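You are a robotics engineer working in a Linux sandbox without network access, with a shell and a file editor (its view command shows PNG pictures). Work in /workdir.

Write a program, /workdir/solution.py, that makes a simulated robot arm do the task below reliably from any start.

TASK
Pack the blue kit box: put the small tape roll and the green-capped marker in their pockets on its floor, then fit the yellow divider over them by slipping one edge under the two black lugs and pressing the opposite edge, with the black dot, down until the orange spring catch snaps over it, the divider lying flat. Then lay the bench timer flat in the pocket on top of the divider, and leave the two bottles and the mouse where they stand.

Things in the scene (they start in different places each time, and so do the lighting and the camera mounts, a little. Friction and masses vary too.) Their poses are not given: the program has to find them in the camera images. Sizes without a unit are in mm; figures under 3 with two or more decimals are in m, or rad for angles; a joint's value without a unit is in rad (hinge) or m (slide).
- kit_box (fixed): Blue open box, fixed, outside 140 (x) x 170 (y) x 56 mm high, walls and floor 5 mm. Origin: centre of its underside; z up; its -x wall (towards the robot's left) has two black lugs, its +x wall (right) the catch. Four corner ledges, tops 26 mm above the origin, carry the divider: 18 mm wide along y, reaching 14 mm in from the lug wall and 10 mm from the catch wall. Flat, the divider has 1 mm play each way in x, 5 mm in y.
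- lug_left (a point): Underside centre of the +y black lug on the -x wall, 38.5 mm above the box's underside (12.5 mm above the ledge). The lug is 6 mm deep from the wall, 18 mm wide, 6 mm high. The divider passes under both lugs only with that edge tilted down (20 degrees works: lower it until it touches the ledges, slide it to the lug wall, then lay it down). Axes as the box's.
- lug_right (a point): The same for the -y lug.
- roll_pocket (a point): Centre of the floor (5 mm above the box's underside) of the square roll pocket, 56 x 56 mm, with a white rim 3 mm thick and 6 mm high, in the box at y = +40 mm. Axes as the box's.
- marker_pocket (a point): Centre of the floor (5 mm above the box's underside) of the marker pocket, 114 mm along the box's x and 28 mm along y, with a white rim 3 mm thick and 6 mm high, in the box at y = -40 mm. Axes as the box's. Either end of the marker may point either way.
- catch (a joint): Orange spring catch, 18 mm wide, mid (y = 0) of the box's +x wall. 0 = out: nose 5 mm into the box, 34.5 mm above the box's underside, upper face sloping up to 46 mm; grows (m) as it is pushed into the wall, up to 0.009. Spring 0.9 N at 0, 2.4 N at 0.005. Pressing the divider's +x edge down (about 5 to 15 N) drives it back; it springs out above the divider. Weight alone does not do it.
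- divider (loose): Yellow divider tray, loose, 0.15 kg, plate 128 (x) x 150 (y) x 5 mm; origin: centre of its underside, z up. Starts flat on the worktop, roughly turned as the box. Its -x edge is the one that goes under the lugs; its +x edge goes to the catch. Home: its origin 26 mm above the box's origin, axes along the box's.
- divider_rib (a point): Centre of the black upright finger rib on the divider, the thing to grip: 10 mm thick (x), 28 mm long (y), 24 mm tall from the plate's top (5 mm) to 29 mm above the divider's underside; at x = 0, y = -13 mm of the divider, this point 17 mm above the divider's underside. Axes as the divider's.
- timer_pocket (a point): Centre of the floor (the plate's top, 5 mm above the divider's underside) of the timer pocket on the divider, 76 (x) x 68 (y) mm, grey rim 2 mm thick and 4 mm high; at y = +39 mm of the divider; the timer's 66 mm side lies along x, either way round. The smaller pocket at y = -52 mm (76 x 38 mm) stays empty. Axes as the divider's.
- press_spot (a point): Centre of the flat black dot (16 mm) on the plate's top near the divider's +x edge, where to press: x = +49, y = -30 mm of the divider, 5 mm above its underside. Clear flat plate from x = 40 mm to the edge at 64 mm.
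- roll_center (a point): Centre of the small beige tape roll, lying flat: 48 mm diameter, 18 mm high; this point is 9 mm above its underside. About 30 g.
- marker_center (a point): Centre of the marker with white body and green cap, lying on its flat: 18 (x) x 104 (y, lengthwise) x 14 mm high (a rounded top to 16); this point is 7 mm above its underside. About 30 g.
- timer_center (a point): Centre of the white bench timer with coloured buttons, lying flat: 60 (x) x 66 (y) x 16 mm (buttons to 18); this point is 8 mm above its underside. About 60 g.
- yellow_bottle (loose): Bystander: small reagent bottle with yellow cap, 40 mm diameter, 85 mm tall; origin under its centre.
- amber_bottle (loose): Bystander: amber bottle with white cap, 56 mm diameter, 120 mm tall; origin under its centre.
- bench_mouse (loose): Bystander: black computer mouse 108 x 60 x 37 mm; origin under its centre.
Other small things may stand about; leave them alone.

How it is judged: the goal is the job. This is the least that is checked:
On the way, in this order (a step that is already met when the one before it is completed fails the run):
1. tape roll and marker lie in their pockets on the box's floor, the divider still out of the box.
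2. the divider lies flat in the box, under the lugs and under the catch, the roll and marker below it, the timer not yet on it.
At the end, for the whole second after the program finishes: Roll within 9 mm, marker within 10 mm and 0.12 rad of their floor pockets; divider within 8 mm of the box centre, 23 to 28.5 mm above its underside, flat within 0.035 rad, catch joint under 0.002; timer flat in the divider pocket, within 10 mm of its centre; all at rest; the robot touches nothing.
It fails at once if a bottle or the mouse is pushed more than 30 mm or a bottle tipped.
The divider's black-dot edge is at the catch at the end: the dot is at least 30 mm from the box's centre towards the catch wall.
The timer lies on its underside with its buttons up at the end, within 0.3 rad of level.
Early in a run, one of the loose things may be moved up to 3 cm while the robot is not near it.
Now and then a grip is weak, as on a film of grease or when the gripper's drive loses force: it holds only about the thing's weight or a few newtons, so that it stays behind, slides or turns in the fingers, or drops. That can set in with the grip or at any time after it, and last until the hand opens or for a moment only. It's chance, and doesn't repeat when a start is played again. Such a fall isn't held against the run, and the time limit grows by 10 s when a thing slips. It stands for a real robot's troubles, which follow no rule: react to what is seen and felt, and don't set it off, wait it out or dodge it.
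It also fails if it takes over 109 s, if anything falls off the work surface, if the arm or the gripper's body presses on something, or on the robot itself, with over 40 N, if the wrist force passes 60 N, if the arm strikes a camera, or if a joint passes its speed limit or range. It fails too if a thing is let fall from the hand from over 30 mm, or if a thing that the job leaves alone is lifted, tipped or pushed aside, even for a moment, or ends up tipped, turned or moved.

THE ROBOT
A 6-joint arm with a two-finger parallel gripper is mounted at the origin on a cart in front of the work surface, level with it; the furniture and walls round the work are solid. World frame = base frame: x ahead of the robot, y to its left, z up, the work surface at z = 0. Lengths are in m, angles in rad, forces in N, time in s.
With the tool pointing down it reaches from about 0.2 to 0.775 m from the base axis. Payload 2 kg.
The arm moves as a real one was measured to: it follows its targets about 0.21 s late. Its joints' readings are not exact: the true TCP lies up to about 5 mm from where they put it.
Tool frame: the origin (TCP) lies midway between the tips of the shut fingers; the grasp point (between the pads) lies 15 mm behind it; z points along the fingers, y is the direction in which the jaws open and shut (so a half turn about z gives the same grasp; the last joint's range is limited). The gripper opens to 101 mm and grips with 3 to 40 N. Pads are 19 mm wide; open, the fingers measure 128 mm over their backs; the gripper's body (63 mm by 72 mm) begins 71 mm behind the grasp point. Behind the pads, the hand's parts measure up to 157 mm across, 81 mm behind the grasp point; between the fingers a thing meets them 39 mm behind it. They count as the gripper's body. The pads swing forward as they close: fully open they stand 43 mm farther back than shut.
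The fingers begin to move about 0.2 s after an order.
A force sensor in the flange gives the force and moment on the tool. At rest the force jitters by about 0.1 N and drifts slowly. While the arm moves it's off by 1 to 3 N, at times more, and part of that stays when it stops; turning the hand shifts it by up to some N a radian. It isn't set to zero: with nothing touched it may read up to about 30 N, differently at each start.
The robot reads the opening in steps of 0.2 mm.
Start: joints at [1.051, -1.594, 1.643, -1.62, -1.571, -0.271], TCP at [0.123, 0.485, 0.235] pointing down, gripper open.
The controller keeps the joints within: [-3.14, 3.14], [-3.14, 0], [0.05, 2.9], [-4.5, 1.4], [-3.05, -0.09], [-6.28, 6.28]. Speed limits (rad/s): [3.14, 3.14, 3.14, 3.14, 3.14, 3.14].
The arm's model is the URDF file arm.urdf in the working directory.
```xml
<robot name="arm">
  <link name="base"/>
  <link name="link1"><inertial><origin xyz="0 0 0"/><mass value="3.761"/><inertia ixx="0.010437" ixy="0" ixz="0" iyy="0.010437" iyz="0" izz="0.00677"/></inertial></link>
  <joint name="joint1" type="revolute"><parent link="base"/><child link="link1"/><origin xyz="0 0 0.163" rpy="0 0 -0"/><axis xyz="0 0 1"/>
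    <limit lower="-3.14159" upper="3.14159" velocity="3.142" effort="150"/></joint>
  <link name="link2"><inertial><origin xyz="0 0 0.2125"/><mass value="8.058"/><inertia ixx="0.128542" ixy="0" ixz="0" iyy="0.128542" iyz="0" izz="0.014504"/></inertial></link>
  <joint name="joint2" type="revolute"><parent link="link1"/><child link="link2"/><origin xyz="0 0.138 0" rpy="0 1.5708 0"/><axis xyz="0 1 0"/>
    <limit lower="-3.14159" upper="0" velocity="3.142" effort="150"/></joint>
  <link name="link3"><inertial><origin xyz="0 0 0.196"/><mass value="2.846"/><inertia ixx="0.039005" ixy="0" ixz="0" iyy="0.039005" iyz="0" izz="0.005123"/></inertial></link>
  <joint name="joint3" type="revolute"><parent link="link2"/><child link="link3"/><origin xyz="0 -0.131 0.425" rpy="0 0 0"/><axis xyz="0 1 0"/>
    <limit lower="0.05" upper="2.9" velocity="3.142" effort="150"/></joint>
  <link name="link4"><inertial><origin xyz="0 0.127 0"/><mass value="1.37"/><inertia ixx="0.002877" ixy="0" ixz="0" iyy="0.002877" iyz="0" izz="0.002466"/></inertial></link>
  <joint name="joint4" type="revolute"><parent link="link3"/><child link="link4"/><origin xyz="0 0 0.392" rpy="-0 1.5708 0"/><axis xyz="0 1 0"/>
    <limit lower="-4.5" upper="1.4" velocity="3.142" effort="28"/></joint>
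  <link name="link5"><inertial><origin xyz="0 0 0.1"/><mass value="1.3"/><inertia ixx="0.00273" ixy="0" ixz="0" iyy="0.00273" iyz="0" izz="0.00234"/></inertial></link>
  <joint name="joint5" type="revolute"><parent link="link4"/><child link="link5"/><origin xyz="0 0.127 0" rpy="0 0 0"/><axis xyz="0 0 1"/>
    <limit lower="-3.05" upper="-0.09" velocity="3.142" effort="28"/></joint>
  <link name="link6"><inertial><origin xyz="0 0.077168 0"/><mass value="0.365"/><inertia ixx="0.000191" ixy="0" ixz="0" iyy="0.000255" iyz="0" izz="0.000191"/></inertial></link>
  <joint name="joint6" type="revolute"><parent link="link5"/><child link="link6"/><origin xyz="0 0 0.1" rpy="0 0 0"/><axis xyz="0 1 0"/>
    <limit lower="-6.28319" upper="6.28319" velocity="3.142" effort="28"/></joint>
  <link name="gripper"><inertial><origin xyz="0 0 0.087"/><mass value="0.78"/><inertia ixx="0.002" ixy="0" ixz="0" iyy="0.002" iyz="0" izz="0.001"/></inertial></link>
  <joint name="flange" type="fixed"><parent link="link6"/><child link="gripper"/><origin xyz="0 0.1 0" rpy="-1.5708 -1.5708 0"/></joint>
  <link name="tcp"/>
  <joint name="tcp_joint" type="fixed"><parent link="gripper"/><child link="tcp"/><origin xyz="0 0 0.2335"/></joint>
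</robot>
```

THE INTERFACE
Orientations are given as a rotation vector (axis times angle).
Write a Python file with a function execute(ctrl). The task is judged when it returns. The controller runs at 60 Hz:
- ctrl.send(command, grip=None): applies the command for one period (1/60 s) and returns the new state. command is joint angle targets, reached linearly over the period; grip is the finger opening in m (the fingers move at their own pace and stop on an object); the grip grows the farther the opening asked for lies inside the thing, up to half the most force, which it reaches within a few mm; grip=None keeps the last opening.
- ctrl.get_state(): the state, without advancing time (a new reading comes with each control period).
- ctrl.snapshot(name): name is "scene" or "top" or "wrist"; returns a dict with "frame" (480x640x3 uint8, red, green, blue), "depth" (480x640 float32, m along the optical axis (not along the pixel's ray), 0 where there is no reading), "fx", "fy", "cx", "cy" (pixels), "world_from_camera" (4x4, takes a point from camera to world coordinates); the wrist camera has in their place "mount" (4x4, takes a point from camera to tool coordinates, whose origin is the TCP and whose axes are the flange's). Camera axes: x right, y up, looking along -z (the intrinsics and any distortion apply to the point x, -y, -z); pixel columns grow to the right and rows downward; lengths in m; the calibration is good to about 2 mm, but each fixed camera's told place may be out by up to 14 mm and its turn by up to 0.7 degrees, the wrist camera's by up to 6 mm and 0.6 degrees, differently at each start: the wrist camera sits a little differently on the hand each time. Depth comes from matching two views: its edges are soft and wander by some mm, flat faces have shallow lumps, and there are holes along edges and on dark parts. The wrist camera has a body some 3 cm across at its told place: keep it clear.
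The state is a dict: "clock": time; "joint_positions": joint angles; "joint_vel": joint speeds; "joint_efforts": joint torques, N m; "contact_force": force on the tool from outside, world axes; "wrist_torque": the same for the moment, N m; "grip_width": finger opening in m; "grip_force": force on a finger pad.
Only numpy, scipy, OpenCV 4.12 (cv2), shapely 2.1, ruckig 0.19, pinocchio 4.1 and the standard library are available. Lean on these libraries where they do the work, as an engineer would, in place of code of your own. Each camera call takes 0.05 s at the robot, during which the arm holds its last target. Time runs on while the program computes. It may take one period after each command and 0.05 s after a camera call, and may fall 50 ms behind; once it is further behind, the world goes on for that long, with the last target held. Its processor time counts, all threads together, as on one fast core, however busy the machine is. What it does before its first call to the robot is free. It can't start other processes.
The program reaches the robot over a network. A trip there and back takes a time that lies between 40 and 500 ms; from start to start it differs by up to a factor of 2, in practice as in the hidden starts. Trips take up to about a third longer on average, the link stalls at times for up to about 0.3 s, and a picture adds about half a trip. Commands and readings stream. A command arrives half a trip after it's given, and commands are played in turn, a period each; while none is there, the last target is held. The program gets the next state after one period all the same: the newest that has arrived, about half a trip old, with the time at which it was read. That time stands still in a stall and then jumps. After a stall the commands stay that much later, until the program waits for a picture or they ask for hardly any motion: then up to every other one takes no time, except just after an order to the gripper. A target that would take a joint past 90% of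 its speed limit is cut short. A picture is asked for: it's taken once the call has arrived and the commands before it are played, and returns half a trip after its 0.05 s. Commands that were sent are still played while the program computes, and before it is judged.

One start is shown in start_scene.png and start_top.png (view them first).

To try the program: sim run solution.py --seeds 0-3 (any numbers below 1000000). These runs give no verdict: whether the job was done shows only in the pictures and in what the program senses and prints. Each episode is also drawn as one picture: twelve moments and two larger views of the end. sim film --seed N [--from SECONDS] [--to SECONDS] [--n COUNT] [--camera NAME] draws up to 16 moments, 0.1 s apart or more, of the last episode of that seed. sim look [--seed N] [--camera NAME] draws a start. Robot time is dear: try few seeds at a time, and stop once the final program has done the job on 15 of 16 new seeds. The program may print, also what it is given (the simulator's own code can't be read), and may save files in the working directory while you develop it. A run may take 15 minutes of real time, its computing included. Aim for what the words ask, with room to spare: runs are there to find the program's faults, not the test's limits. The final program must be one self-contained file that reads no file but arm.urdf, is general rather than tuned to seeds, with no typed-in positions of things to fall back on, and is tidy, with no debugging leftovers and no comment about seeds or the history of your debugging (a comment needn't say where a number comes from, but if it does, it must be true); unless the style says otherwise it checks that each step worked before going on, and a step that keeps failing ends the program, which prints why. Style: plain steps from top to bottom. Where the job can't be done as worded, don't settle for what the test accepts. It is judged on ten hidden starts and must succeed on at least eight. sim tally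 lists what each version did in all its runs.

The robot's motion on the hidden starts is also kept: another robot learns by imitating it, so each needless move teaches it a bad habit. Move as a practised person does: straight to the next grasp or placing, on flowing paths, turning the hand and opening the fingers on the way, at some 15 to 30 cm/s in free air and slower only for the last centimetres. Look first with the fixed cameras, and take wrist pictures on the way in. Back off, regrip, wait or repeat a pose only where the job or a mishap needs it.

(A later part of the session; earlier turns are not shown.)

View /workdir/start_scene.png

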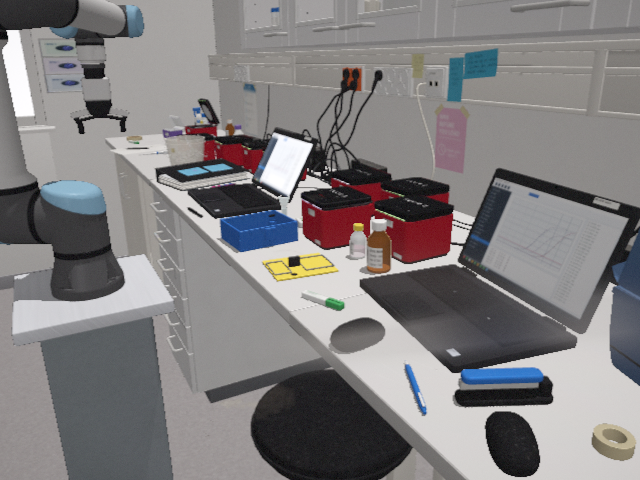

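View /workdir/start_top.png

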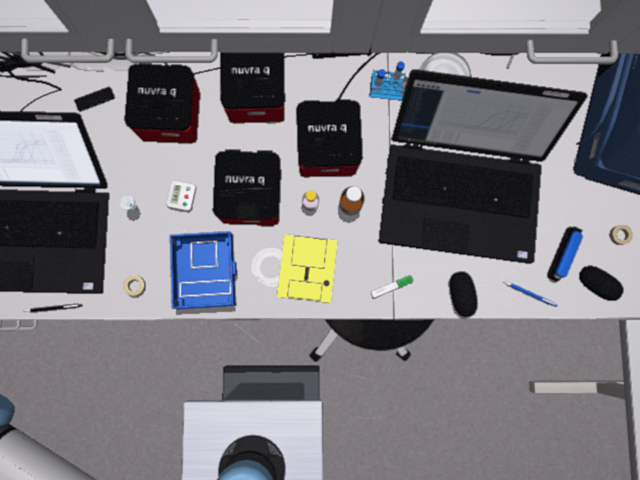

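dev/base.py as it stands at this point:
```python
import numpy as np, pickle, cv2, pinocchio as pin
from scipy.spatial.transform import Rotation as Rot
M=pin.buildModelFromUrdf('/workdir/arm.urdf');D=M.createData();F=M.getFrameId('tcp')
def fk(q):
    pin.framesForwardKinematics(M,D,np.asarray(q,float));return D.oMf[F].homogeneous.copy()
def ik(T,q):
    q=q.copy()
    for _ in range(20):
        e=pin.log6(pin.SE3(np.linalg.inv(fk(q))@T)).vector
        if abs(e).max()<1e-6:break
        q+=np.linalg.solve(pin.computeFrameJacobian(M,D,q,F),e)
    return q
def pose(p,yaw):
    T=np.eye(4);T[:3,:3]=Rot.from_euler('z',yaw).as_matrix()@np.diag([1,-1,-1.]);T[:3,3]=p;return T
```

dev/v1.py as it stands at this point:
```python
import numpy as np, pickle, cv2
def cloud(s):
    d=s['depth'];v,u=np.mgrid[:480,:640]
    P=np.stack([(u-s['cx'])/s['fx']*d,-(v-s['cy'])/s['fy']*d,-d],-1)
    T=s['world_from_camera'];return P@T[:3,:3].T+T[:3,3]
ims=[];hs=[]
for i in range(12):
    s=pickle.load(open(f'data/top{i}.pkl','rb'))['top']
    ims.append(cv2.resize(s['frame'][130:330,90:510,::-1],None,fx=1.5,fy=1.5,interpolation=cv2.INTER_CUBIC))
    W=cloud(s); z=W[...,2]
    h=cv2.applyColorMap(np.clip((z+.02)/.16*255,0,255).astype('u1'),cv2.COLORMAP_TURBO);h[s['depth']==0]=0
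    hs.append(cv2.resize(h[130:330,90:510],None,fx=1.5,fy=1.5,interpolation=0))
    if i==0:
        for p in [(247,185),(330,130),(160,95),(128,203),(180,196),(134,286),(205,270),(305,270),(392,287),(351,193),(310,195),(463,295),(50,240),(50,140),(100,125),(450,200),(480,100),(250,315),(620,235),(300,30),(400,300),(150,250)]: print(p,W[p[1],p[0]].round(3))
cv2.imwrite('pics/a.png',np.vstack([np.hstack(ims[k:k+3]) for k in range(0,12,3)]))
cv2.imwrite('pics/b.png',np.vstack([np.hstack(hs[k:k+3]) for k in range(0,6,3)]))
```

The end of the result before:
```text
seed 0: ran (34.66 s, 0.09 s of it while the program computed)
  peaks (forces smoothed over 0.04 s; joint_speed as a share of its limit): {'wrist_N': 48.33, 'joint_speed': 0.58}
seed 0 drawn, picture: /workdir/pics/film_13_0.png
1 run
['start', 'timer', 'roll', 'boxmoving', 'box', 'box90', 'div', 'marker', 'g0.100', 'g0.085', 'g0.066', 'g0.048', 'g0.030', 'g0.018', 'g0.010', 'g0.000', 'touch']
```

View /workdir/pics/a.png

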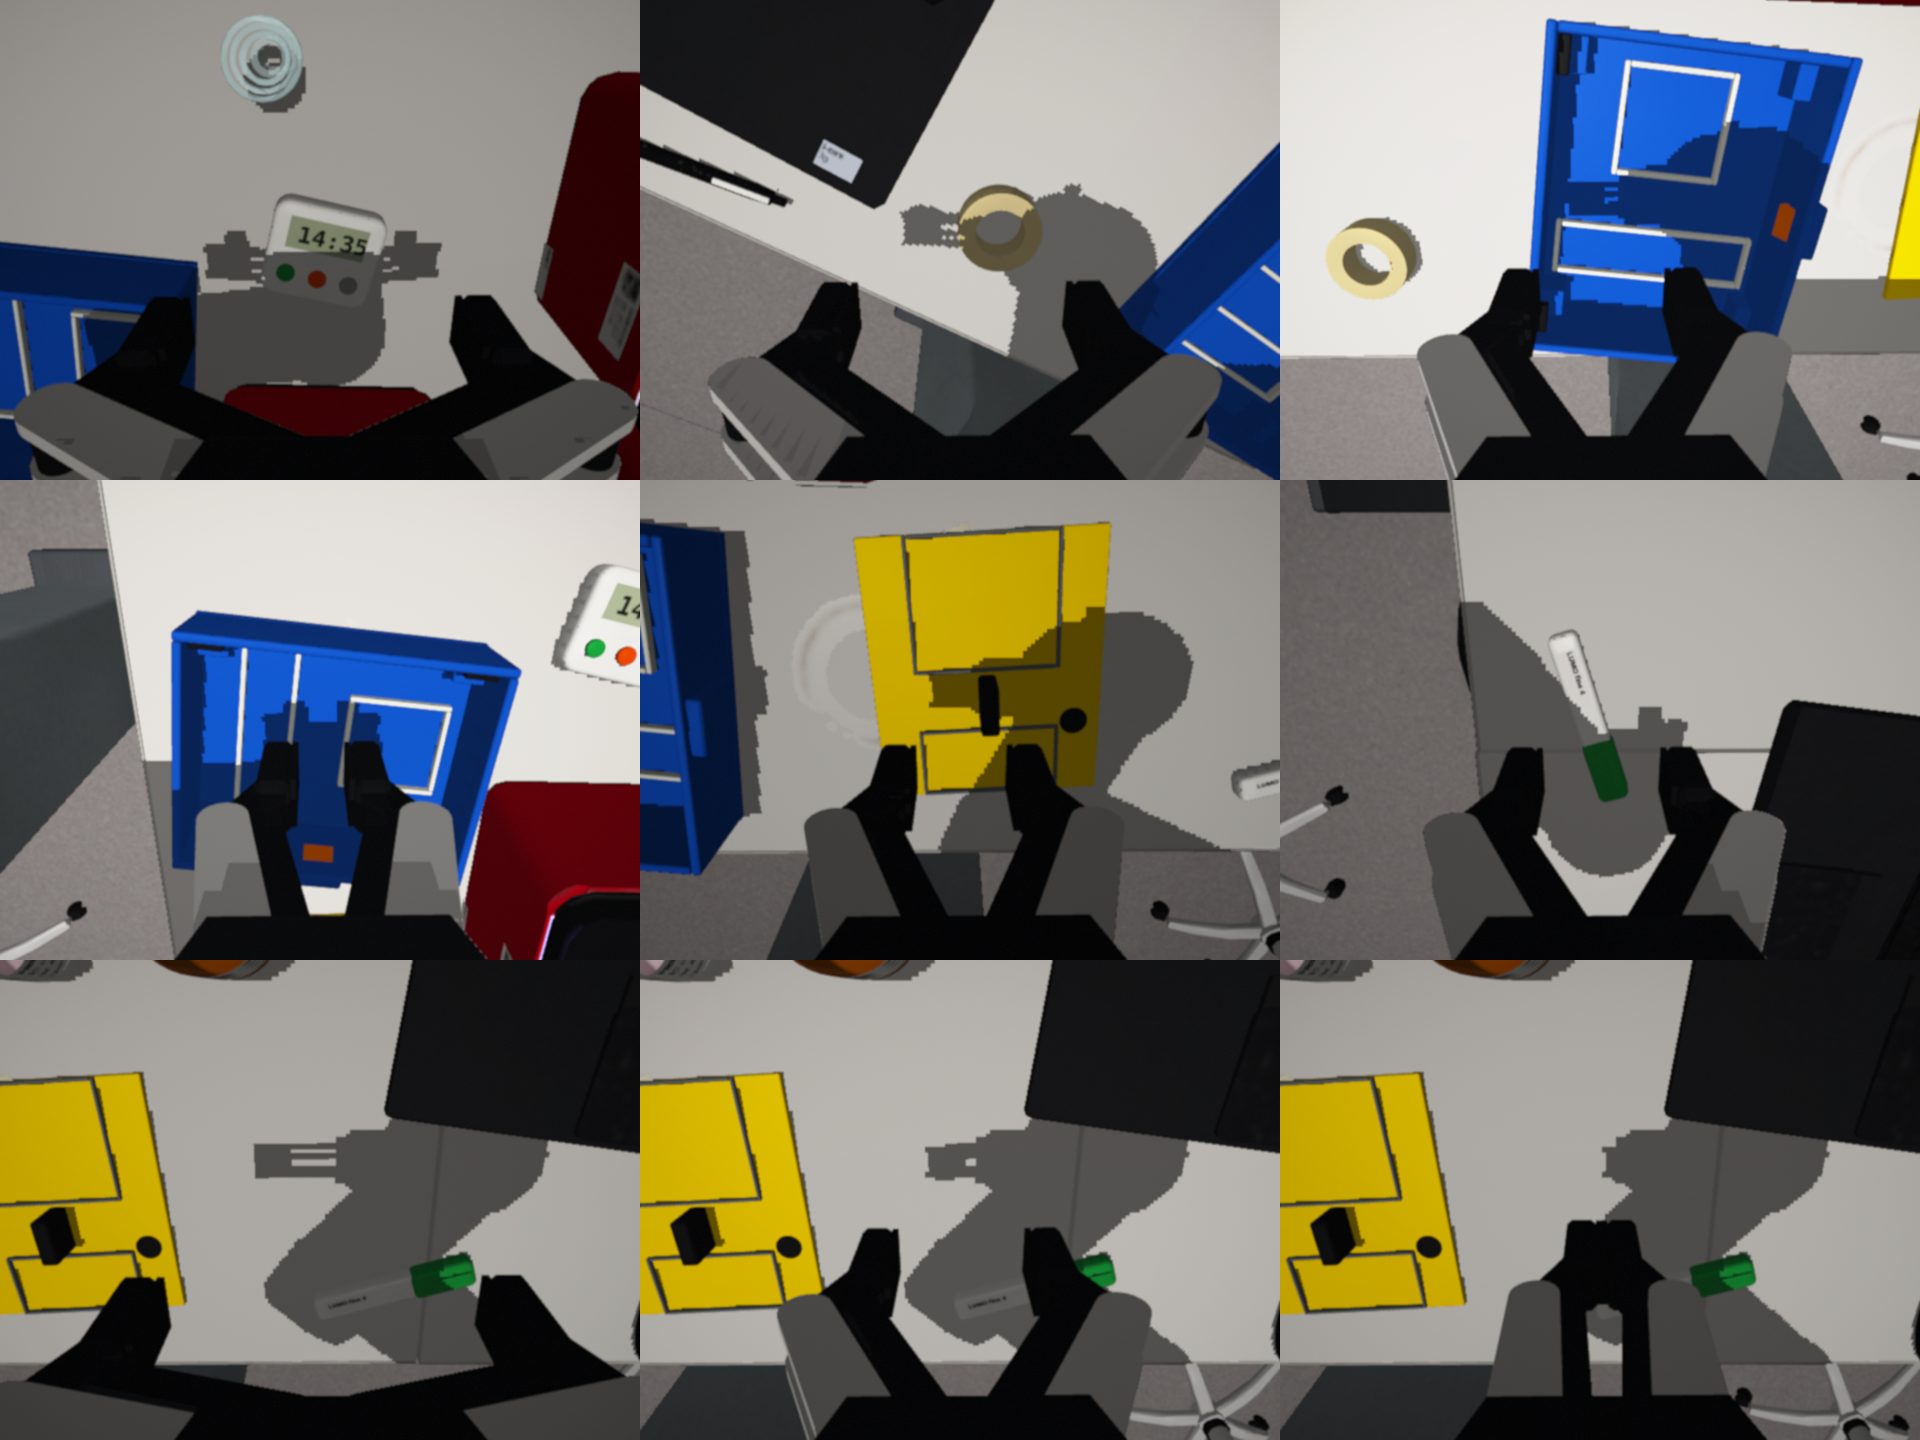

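```bash
cd /workdir; cat > dev/v2.py <<'E'
import sys;sys.path.insert(0,'dev')
from base import *
log,pics=pickle.load(open('data/exp1.pkl','rb'))
n=pics[-1][4]
for k in range(n-110,n+30,3):
    q,g,s=log[k];print(k,round(s['clock'],3),(fk(q)[2,3]*1e3).round(2),(fk(s['joint_positions'])[:3,3]*1e3).round(2),s['contact_force'].round(1),s['wrist_torque'].round(2))
hs=[]
for nme,p,s,a,k in pics:
    d=p['depth'];v,u=np.mgrid[:480,:640]
    P=np.stack([(u-p['cx'])/p['fx']*d,-(v-p['cy'])/p['fy']*d,-d],-1)
    T=fk(s['joint_positions'])@p['mount'];W=P@T[:3,:3].T+T[:3,3];z=W[...,2]
    m=(abs(z)<.012)&(d>0)
    if m.sum()>1000:
        A=np.c_[W[m][:,:2]-fk(s['joint_positions'])[:2,3],np.ones(m.sum())];b=z[m];w=np.ones(len(b),bool)
        for _ in range(5):c=np.linalg.lstsq(A[w],b[w],rcond=None)[0];w=abs(A@c-b)<.002
        print(nme,(c*1e3).round(2),(A@c-b)[w].std().round(4),w.mean().round(2),'clk',round(a['clock'],3),round(s['clock'],3),'w',s['grip_width'], 'err',((fk(s['joint_positions'])-fk(log[max(k-1,0)][0]))[:3,3]*1e3).round(2))
    h=cv2.applyColorMap(np.clip((z+.01)/(.04 if 'box' not in nme else .08)*255,0,255).astype('u1'),cv2.COLORMAP_TURBO);h[d==0]=0;hs.append(h)
cv2.imwrite('pics/a.png',np.vstack([np.hstack([hs[i] for i in r]) for r in ([1,2,4],[6,7,11])]))
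E
python3 dev/v2.py
```

View /workdir/pics/a.png

```text
1602 30.15 4.07 [ 489.99 -260.01    6.74] [ 15.7   9.3 -28.3] [ 0.05 -0.47 -0.12]
1605 30.15 3.87 [ 489.99 -260.01    6.74] [ 15.7   9.3 -28.3] [ 0.05 -0.47 -0.12]
1608 30.358 3.67 [ 490.   -260.      5.91] [ 15.8   9.3 -28.7] [ 0.03 -0.48 -0.14]
1611 30.417 3.47 [ 490.   -260.      5.67] [ 16.2   9.5 -28.6] [ 0.03 -0.48 -0.12]
1614 30.467 3.27 [ 490.   -260.      5.47] [ 16.2   9.6 -28.7] [ 0.03 -0.49 -0.13]
1617 30.517 3.07 [ 490.   -260.      5.27] [ 16.2   9.3 -28.5] [ 0.04 -0.49 -0.14]
1620 30.567 2.87 [ 490.   -260.      5.07] [ 15.8   9.3 -28.5] [ 0.04 -0.47 -0.12]
1623 30.617 2.67 [ 490.   -260.      4.87] [ 15.9   9.6 -28.1] [ 0.04 -0.48 -0.13]
1626 30.667 2.47 [ 490.   -260.      4.67] [ 15.9   9.4 -28.3] [ 0.05 -0.49 -0.13]
1629 30.717 2.27 [ 490.   -260.      4.47] [ 15.6   9.8 -28.4] [ 0.05 -0.48 -0.13]
1632 30.767 2.07 [ 490.01 -260.      4.28] [ 15.7   9.4 -28.3] [ 0.05 -0.49 -0.12]
1635 30.817 1.87 [ 490.01 -260.      4.08] [ 15.8   9.4 -28.3] [ 0.05 -0.48 -0.12]
1638 30.867 1.67 [ 490.   -260.      3.87] [ 15.9   9.4 -28. ] [ 0.04 -0.48 -0.12]
1641 30.917 1.47 [ 490.   -259.99    3.67] [ 15.8   9.3 -28.3] [ 0.05 -0.48 -0.12]
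1644 30.967 1.27 [ 490.01 -260.      3.47] [ 15.8   9.5 -28.6] [ 0.05 -0.47 -0.12]
1647 31.008 1.07 [ 490.   -260.      3.31] [ 16.    9.4 -28.5] [ 0.04 -0.48 -0.14]
1650 31.067 0.87 [ 490.   -260.      3.07] [ 15.1   9.8 -25.1] [ 0.18 -0.2  -0.13]
1653 31.117 0.8 [ 490.02 -260.05    3.03] [ 13.   11.1 -21.3] [ 0.67  0.43 -0.12]
1656 31.167 0.8 [ 490.03 -260.08    2.99] [ 11.5  12.3 -17.1] [ 1.05  0.94 -0.12]
1659 31.217 0.8 [ 490.04 -260.09    2.96] [ 10.   13.4 -13.3] [ 1.41  1.46 -0.12]
1662 31.267 0.8 [ 490.04 -260.11    2.92] [ 8.6 14.4 -9.8] [ 1.78  1.98 -0.13]
1665 31.317 0.8 [ 490.06 -260.13    2.9 ] [ 6.9 15.8 -5.8] [ 2.15  2.49 -0.12]
1668 31.367 0.8 [ 490.06 -260.15    2.86] [ 5.3 16.7 -2.1] [ 2.51  3.01 -0.12]
1671 31.417 0.8 [ 490.07 -260.17    2.82] [ 4.1 17.8  1.7] [ 2.89  3.55 -0.13]
1674 31.467 0.8 [ 490.07 -260.18    2.79] [ 2.  19.1  5.6] [ 3.26  4.04 -0.13]
1677 31.517 0.8 [ 490.09 -260.2     2.76] [ 0.9 19.8  8.8] [ 3.59  4.53 -0.13]
1680 31.567 0.8 [ 490.09 -260.22    2.74] [-0.1 20.4 11.4] [ 3.83  4.84 -0.14]
1683 31.617 0.8 [ 490.1  -260.23    2.74] [-0.8 20.7 12.5] [ 3.97  5.04 -0.13]
1686 31.667 0.8 [ 490.1  -260.22    2.73] [-1.3 21.2 13.2] [ 4.06  5.17 -0.12]
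1689 31.717 0.8 [ 490.1  -260.24    2.73] [-1.3 21.5 13.8] [ 4.13  5.27 -0.13]
1692 31.767 0.8 [ 490.11 -260.24    2.73] [-1.4 21.6 14.2] [ 4.16  5.31 -0.13]
1695 31.817 0.8 [ 490.11 -260.24    2.73] [-1.5 21.6 14.6] [ 4.19  5.35 -0.13]
1698 31.817 0.8 [ 490.11 -260.24    2.73] [-1.5 21.6 14.6] [ 4.19  5.35 -0.13]
1701 31.817 0.8 [ 490.11 -260.24    2.73] [-1.5 21.6 14.6] [ 4.19  5.35 -0.13]
1704 31.817 0.8 [ 490.11 -260.24    2.73] [-1.5 21.6 14.6] [ 4.19  5.35 -0.13]
1707 32.017 0.8 [ 490.1  -260.24    2.72] [-1.8 21.6 14.9] [ 4.21  5.4  -0.13]
1710 32.058 0.8 [ 490.1  -260.24    2.71] [-2.  21.7 14.9] [ 4.21  5.39 -0.13]
1713 32.35 1.24 [ 490.11 -260.24    2.72] [-2.2 21.9 14.6] [ 4.23  5.4  -0.13]
1716 32.392 3.38 [ 490.11 -260.25    2.72] [-1.8 21.9 14.9] [ 4.23  5.42 -0.13]
1719 32.45 7.01 [ 490.1  -260.24    2.71] [-1.6 21.6 14.5] [ 4.22  5.4  -0.13]
1722 32.492 11.77 [ 490.11 -260.25    2.73] [-1.5 21.6 14. ] [ 4.17  5.32 -0.13]
1725 32.55 17.33 [ 490.07 -260.17    2.8 ] [ 1.8 19.   4.4] [ 3.38  4.21 -0.13]
1728 32.6 23.35 [ 490.04 -260.07    3.04] [ 10.7  12.7 -19.2] [ 1.2   1.15 -0.11]
1731 32.65 29.48 [ 490.   -259.97    3.76] [ 16.1   8.9 -29.1] [ 0.04 -0.5  -0.13]
1734 32.7 35.39 [ 489.93 -259.93    5.83] [ 16.2   9.8 -29.4] [ 0.04 -0.47 -0.13]
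1737 32.75 40.72 [ 489.92 -259.94    9.11] [ 16.2   9.3 -28.9] [ 0.04 -0.47 -0.12]
1740 32.8 45.14 [ 489.95 -259.97   13.3 ] [ 15.8   9.4 -29.9] [ 0.03 -0.46 -0.13]
start [1.38 5.51 2.86] 0.0008 0.8 clk 0.0 0.158 w 0.10080000000000001 err [-0.04  0.02  0.01]
timer [-2.76 -0.98  5.45] 0.0007 0.94 clk 4.742 4.958 w 0.08992000000000001 err [-0.    0.    0.12]
roll [-2.17 10.23  5.26] 0.0007 0.9 clk 7.517 7.725 w 0.07504000000000001 err [ 0.07 -0.03  0.03]
boxmoving [ 2.15 10.51  5.81] 0.0007 0.7 clk 8.75 8.958 w 0.048 err [-1.83  9.95 -0.57]
box [ 2.68 10.59  5.21] 0.0007 0.69 clk 9.45 9.725 w 0.048 err [ 0.    0.01 -0.01]
box90 [-3.08 -1.63  5.19] 0.0007 0.76 clk 11.792 11.992 w 0.017920000000000002 err [-0.    0.01  0.  ]
div [2.95 7.71 5.16] 0.0007 0.69 clk 14.058 14.283 w 0.03504 err [0.   0.06 0.  ]
marker [-3.75 -6.74  5.18] 0.0007 0.97 clk 16.35 16.567 w 0.04496000000000001 err [ 0.01  0.05 -0.  ]
g0.100 [2.27 6.31 5.33] 0.0007 0.82 clk 19.033 19.258 w 0.1 err [-0.   -0.01  0.  ]
g0.085 [2.36 6.28 5.34] 0.0007 0.82 clk 20.15 20.367 w 0.08496000000000001 err [-0. -0.  0.]
g0.066 [2.32 6.25 5.35] 0.0007 0.81 clk 21.275 21.492 w 0.06592 err [-0.01  0.   -0.  ]
g0.048 [2.44 6.31 5.32] 0.0007 0.81 clk 22.383 22.6 w 0.048 err [ 0.01  0.01 -0.  ]
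g0.030 [2.31 6.39 5.32] 0.0007 0.81 clk 23.492 23.708 w 0.029920000000000002 err [-0.  0. -0.]
g0.018 [2.36 6.24 5.34] 0.0007 0.81 clk 24.608 24.833 w 0.017920000000000002 err [ 0.  0. -0.]
g0.010 [2.36 6.4  5.34] 0.0007 0.81 clk 25.733 25.95 w 0.00992 err [ 0.  0. -0.]
g0.000 [2.44 6.32 5.36] 0.0007 0.81 clk 26.85 27.183 w -0.0 err [ 0.01 -0.    0.  ]
touch [2.02 6.59 5.1 ] 0.0006 0.85 clk 32.083 32.317 w 0.00016 err [ 0.11 -0.24  1.92]
```

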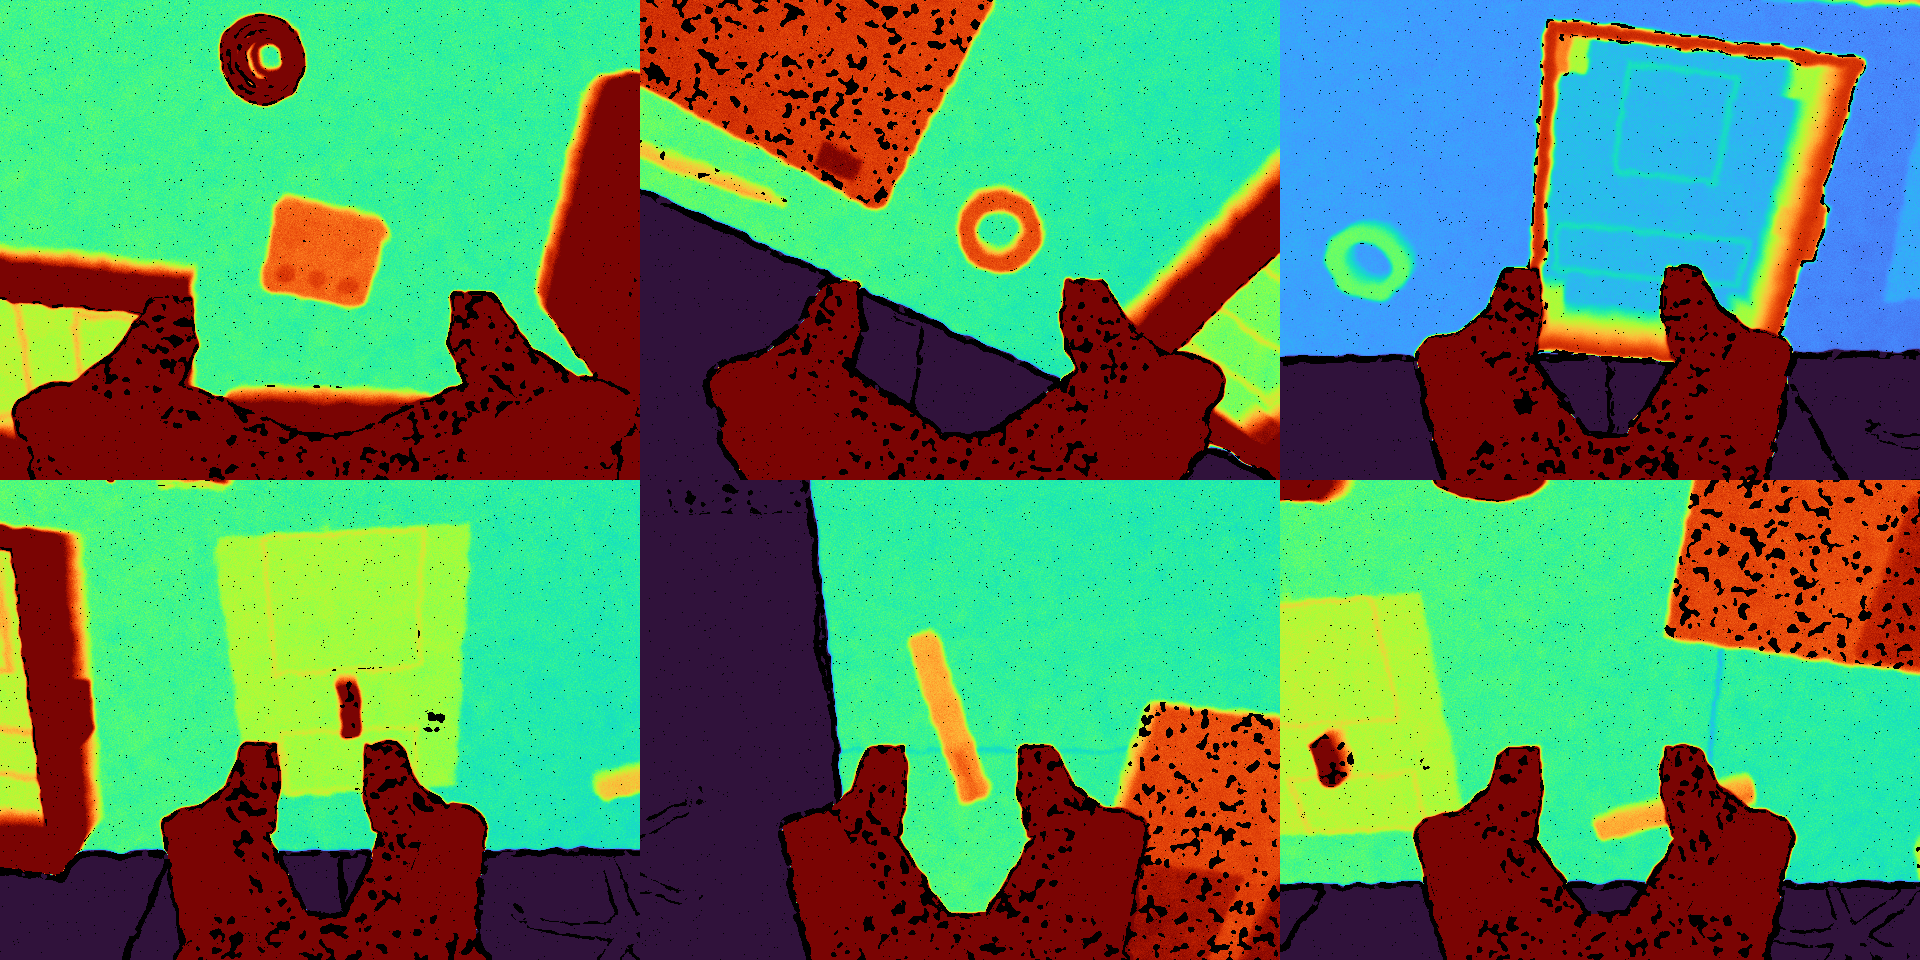

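```bash
cd /workdir; cat > dev/v3.py <<'E'
import sys;sys.path.insert(0,'dev')
from base import *
from scipy.ndimage import map_coordinates
log,pics=pickle.load(open('data/exp1.pkl','rb'))
out=[];crops=[]
for i in (0,10,11,13,15):
    nme,p,s,a,k=pics[i]
    d=p['depth'];v,u=np.mgrid[:480,:640]
    P=np.stack([(u-p['cx'])/p['fx']*d,-(v-p['cy'])/p['fy']*d,-d],-1)
    T=p['mount'];W=P@T[:3,:3].T+T[:3,3]
    m=(d>0)&(W[...,2]<.01);Q=W[m]*1e3;c=p['frame'][m]
    im=np.full((500,1000,3),255,'u1')
    for g in range(-100,101,10):
        cv2.line(im,(int(g*4+360),0),(int(g*4+360),500),(220,220,220) if g else (0,0,255));cv2.line(im,(0,int(g*4+440)),(1000,int(g*4+440)),(220,220,220) if g else (0,0,255))
    cv2.line(im,(800,0),(800,500),(0,0,255))
    im[np.clip(Q[:,2]*4+440,0,499).astype(int),np.clip(Q[:,1]*4+360,0,999).astype(int)]=c
    im[np.clip(Q[:,2]*4+440,0,499).astype(int),np.clip(Q[:,0]*4+800,0,999).astype(int)]=c
    out.append(im)
f=pics[0][1]['frame'];f2=pics[10][1]['frame']
c=np.hstack([f[300:425,70:195],f2[255:380,130:255]])
out.append(cv2.resize((255*(c/255)**.5).astype('u1'),(1000,500),interpolation=cv2.INTER_CUBIC))
cv2.imwrite('pics/a.png',np.vstack([np.hstack(out[k:k+2]) for k in (0,2,4)]))
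# tip edge rays
for nme,p,s,a,k in [pics[0]]+pics[8:16]:
    g=p['frame'].astype(float).mean(2);w=s['grip_width']
    r=[]
    for sg in(-1,1):
        th=np.arcsin(np.sin(np.radians(3.3))+w/.11);b=.055*(np.cos(np.radians(3.3))-np.cos(th))
        X=np.linalg.inv(p['mount'])@[.0095,sg*(w/2+.008),-b,1];u=p['cx']+p['fx']*X[0]/-X[2];v=p['cy']-p['fy']*X[1]/-X[2]
        t=np.arange(-25,25,.25);pr=map_coordinates(g,[v+t,u+0*t],order=1);dd=-np.gradient(pr);dd[pr>pr.max()*.9]=0
        j=np.argmax(dd*(np.roll(pr,-12)<20));r+=[round(u,1),round(v,1),t[j]]
    print(nme,w,round(b*1e3,1),r)
E
python3 dev/v3.py
```

View /workdir/pics/a.png

```text
start 0.10080000000000001 42.4 [np.float64(136.0), np.float64(304.0), np.float64(15.5), np.float64(504.6), np.float64(303.8), np.float64(13.75)]
g0.100 0.1 40.8 [np.float64(139.0), np.float64(301.4), np.float64(-23.0), np.float64(501.5), np.float64(301.2), np.float64(13.25)]
g0.085 0.08496000000000001 24.2 [np.float64(176.7), np.float64(277.5), np.float64(12.75), np.float64(463.4), np.float64(277.4), np.float64(11.25)]
g0.066 0.06592 13.4 [np.float64(210.1), np.float64(264.2), np.float64(11.5), np.float64(429.7), np.float64(264.1), np.float64(10.25)]
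g0.048 0.048 7.1 [np.float64(236.7), np.float64(257.0), np.float64(11.25), np.float64(402.8), np.float64(256.9), np.float64(10.5)]
g0.030 0.029920000000000002 3.0 [np.float64(261.4), np.float64(252.6), np.float64(11.0), np.float64(378.1), np.float64(252.6), np.float64(10.0)]
g0.018 0.017920000000000002 1.3 [np.float64(277.0), np.float64(250.8), np.float64(10.75), np.float64(362.5), np.float64(250.8), np.float64(9.5)]
g0.010 0.00992 0.5 [np.float64(287.2), np.float64(250.0), np.float64(10.5), np.float64(352.3), np.float64(250.0), np.float64(9.5)]
g0.000 -0.0 0.0 [np.float64(299.7), np.float64(249.5), np.float64(10.0), np.float64(339.7), np.float64(249.5), np.float64(10.0)]
```

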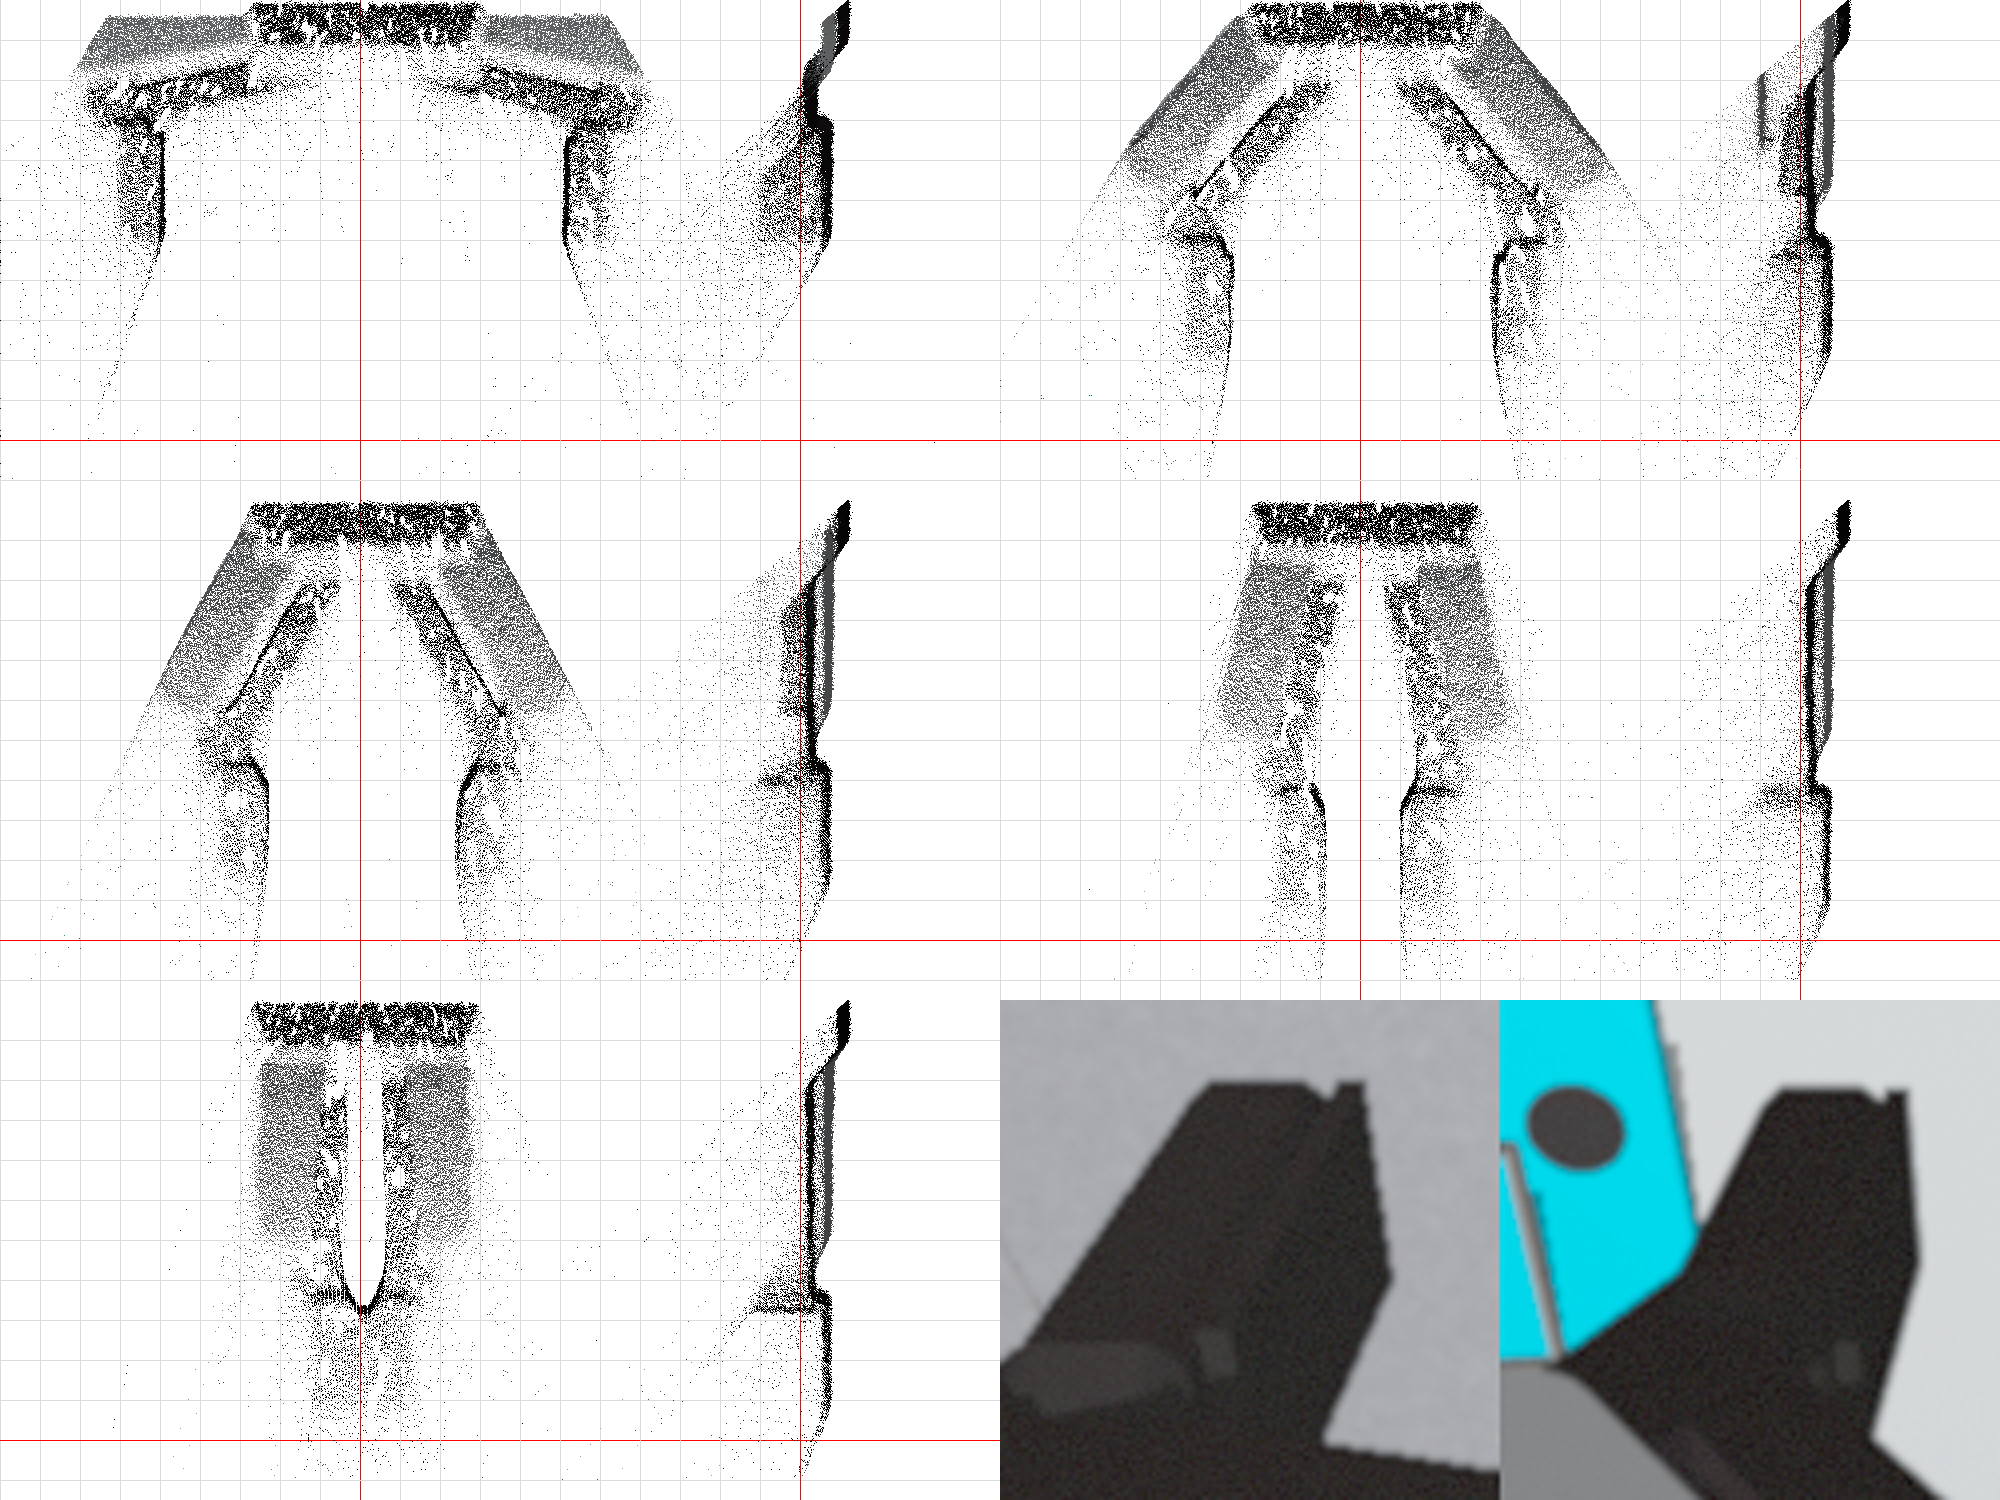

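```bash
cd /workdir; cat > dev/v4.py <<'E'
import sys;sys.path.insert(0,'dev')
from base import *
def feat(f,ref):
    f=cv2.GaussianBlur(f.astype('f4'),(0,0),.6)*(ref.mean()/ref).astype('f4');R,G,B=f.transpose(2,0,1);s=f.max(2)+15
    y=(np.minimum(R,G)-B)/s;g=(G-np.maximum(R,B))/s;r=(R-np.maximum(G,B))/s;b=(B-R)/s
    o=np.repeat((f.mean(2)/3)[...,None],3,2).astype('u1')
    o[y>.08]=(120,120,120);o[y>.13]=(255,255,255);o[y>.2]=(160,200,255);o[y>.42]=(0,255,255);o[g>.15]=(0,255,0);o[r>.25]=(0,0,255);o[b>.35]=(255,0,0);return o
ims=[]
for i in range(12):
    s=pickle.load(open(f'data/top{i}.pkl','rb'))['top'];f=s['frame'][130:330,90:510]
    ref=np.median(f.reshape(-1,3)[f.reshape(-1,3).min(1)>140],0);print(ref)
    ims.append(cv2.resize(feat(f,ref),None,fx=1.5,fy=1.5,interpolation=0))
log,pics=pickle.load(open('data/exp1.pkl','rb'))
w=[cv2.resize(feat(pics[i][1]['frame'],np.array([1,.99,.97])),(630,472)) for i in (1,2,4)]
cv2.imwrite('pics/a.png',np.vstack([np.hstack(ims[k:k+3]) for k in range(0,12,3)]+[np.hstack(w)]))
for k in range(len(log)):
    if log[k][1]==.066 and log[k-1][1]!=.066: print([(round(l[2]['grip_width']*1e3,1)) for l in log[k:k+54:2]])
E
python3 dev/v4.py
```

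View /workdir/pics/a.png

```text
[221. 216. 213.]
[220. 209. 196.]
[226. 220. 216.]
[219. 211. 213.]
[230. 231. 238.]
[224. 225. 232.]
[203. 200. 210.]
[207. 203. 202.]
[229. 232. 230.]
[228. 226. 224.]
[230. 221. 217.]
[219. 211. 210.]
[85.0, 85.0, 85.0, 85.0, 85.0, 85.0, 85.0, 85.0, 85.0, 83.8, 80.0, 75.8, 71.5, 68.3, 66.1, 66.1, 65.9, 65.9, 65.9, 65.9, 65.9, 65.9, 65.9, 65.9, 65.9, 65.9, 65.9]
```

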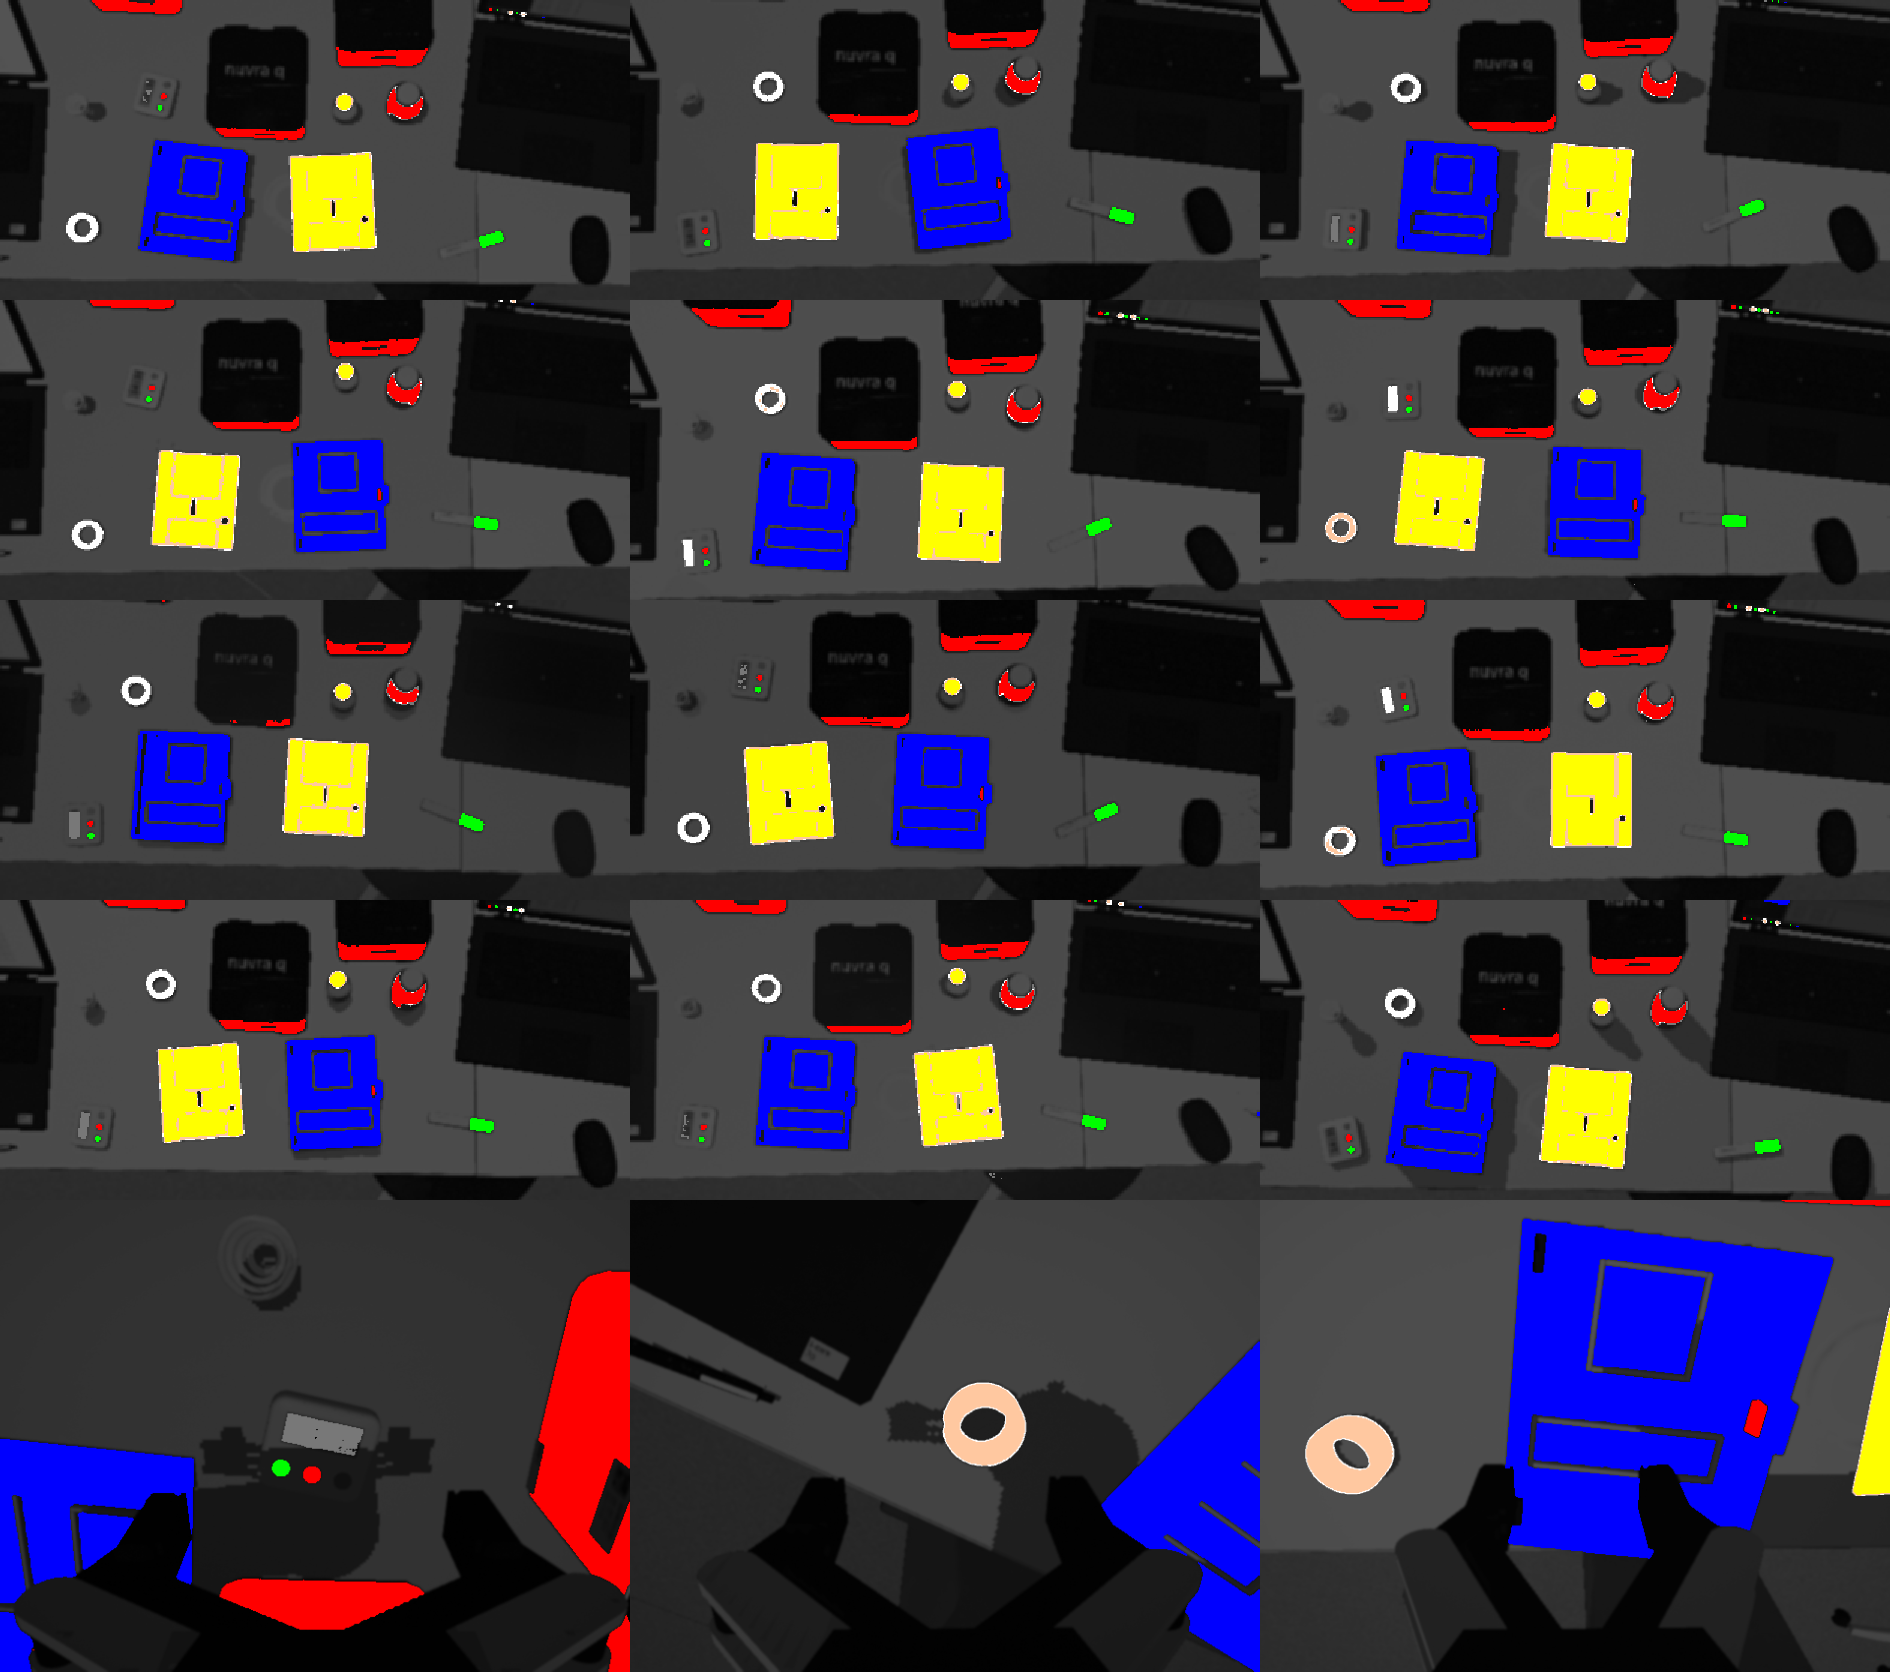

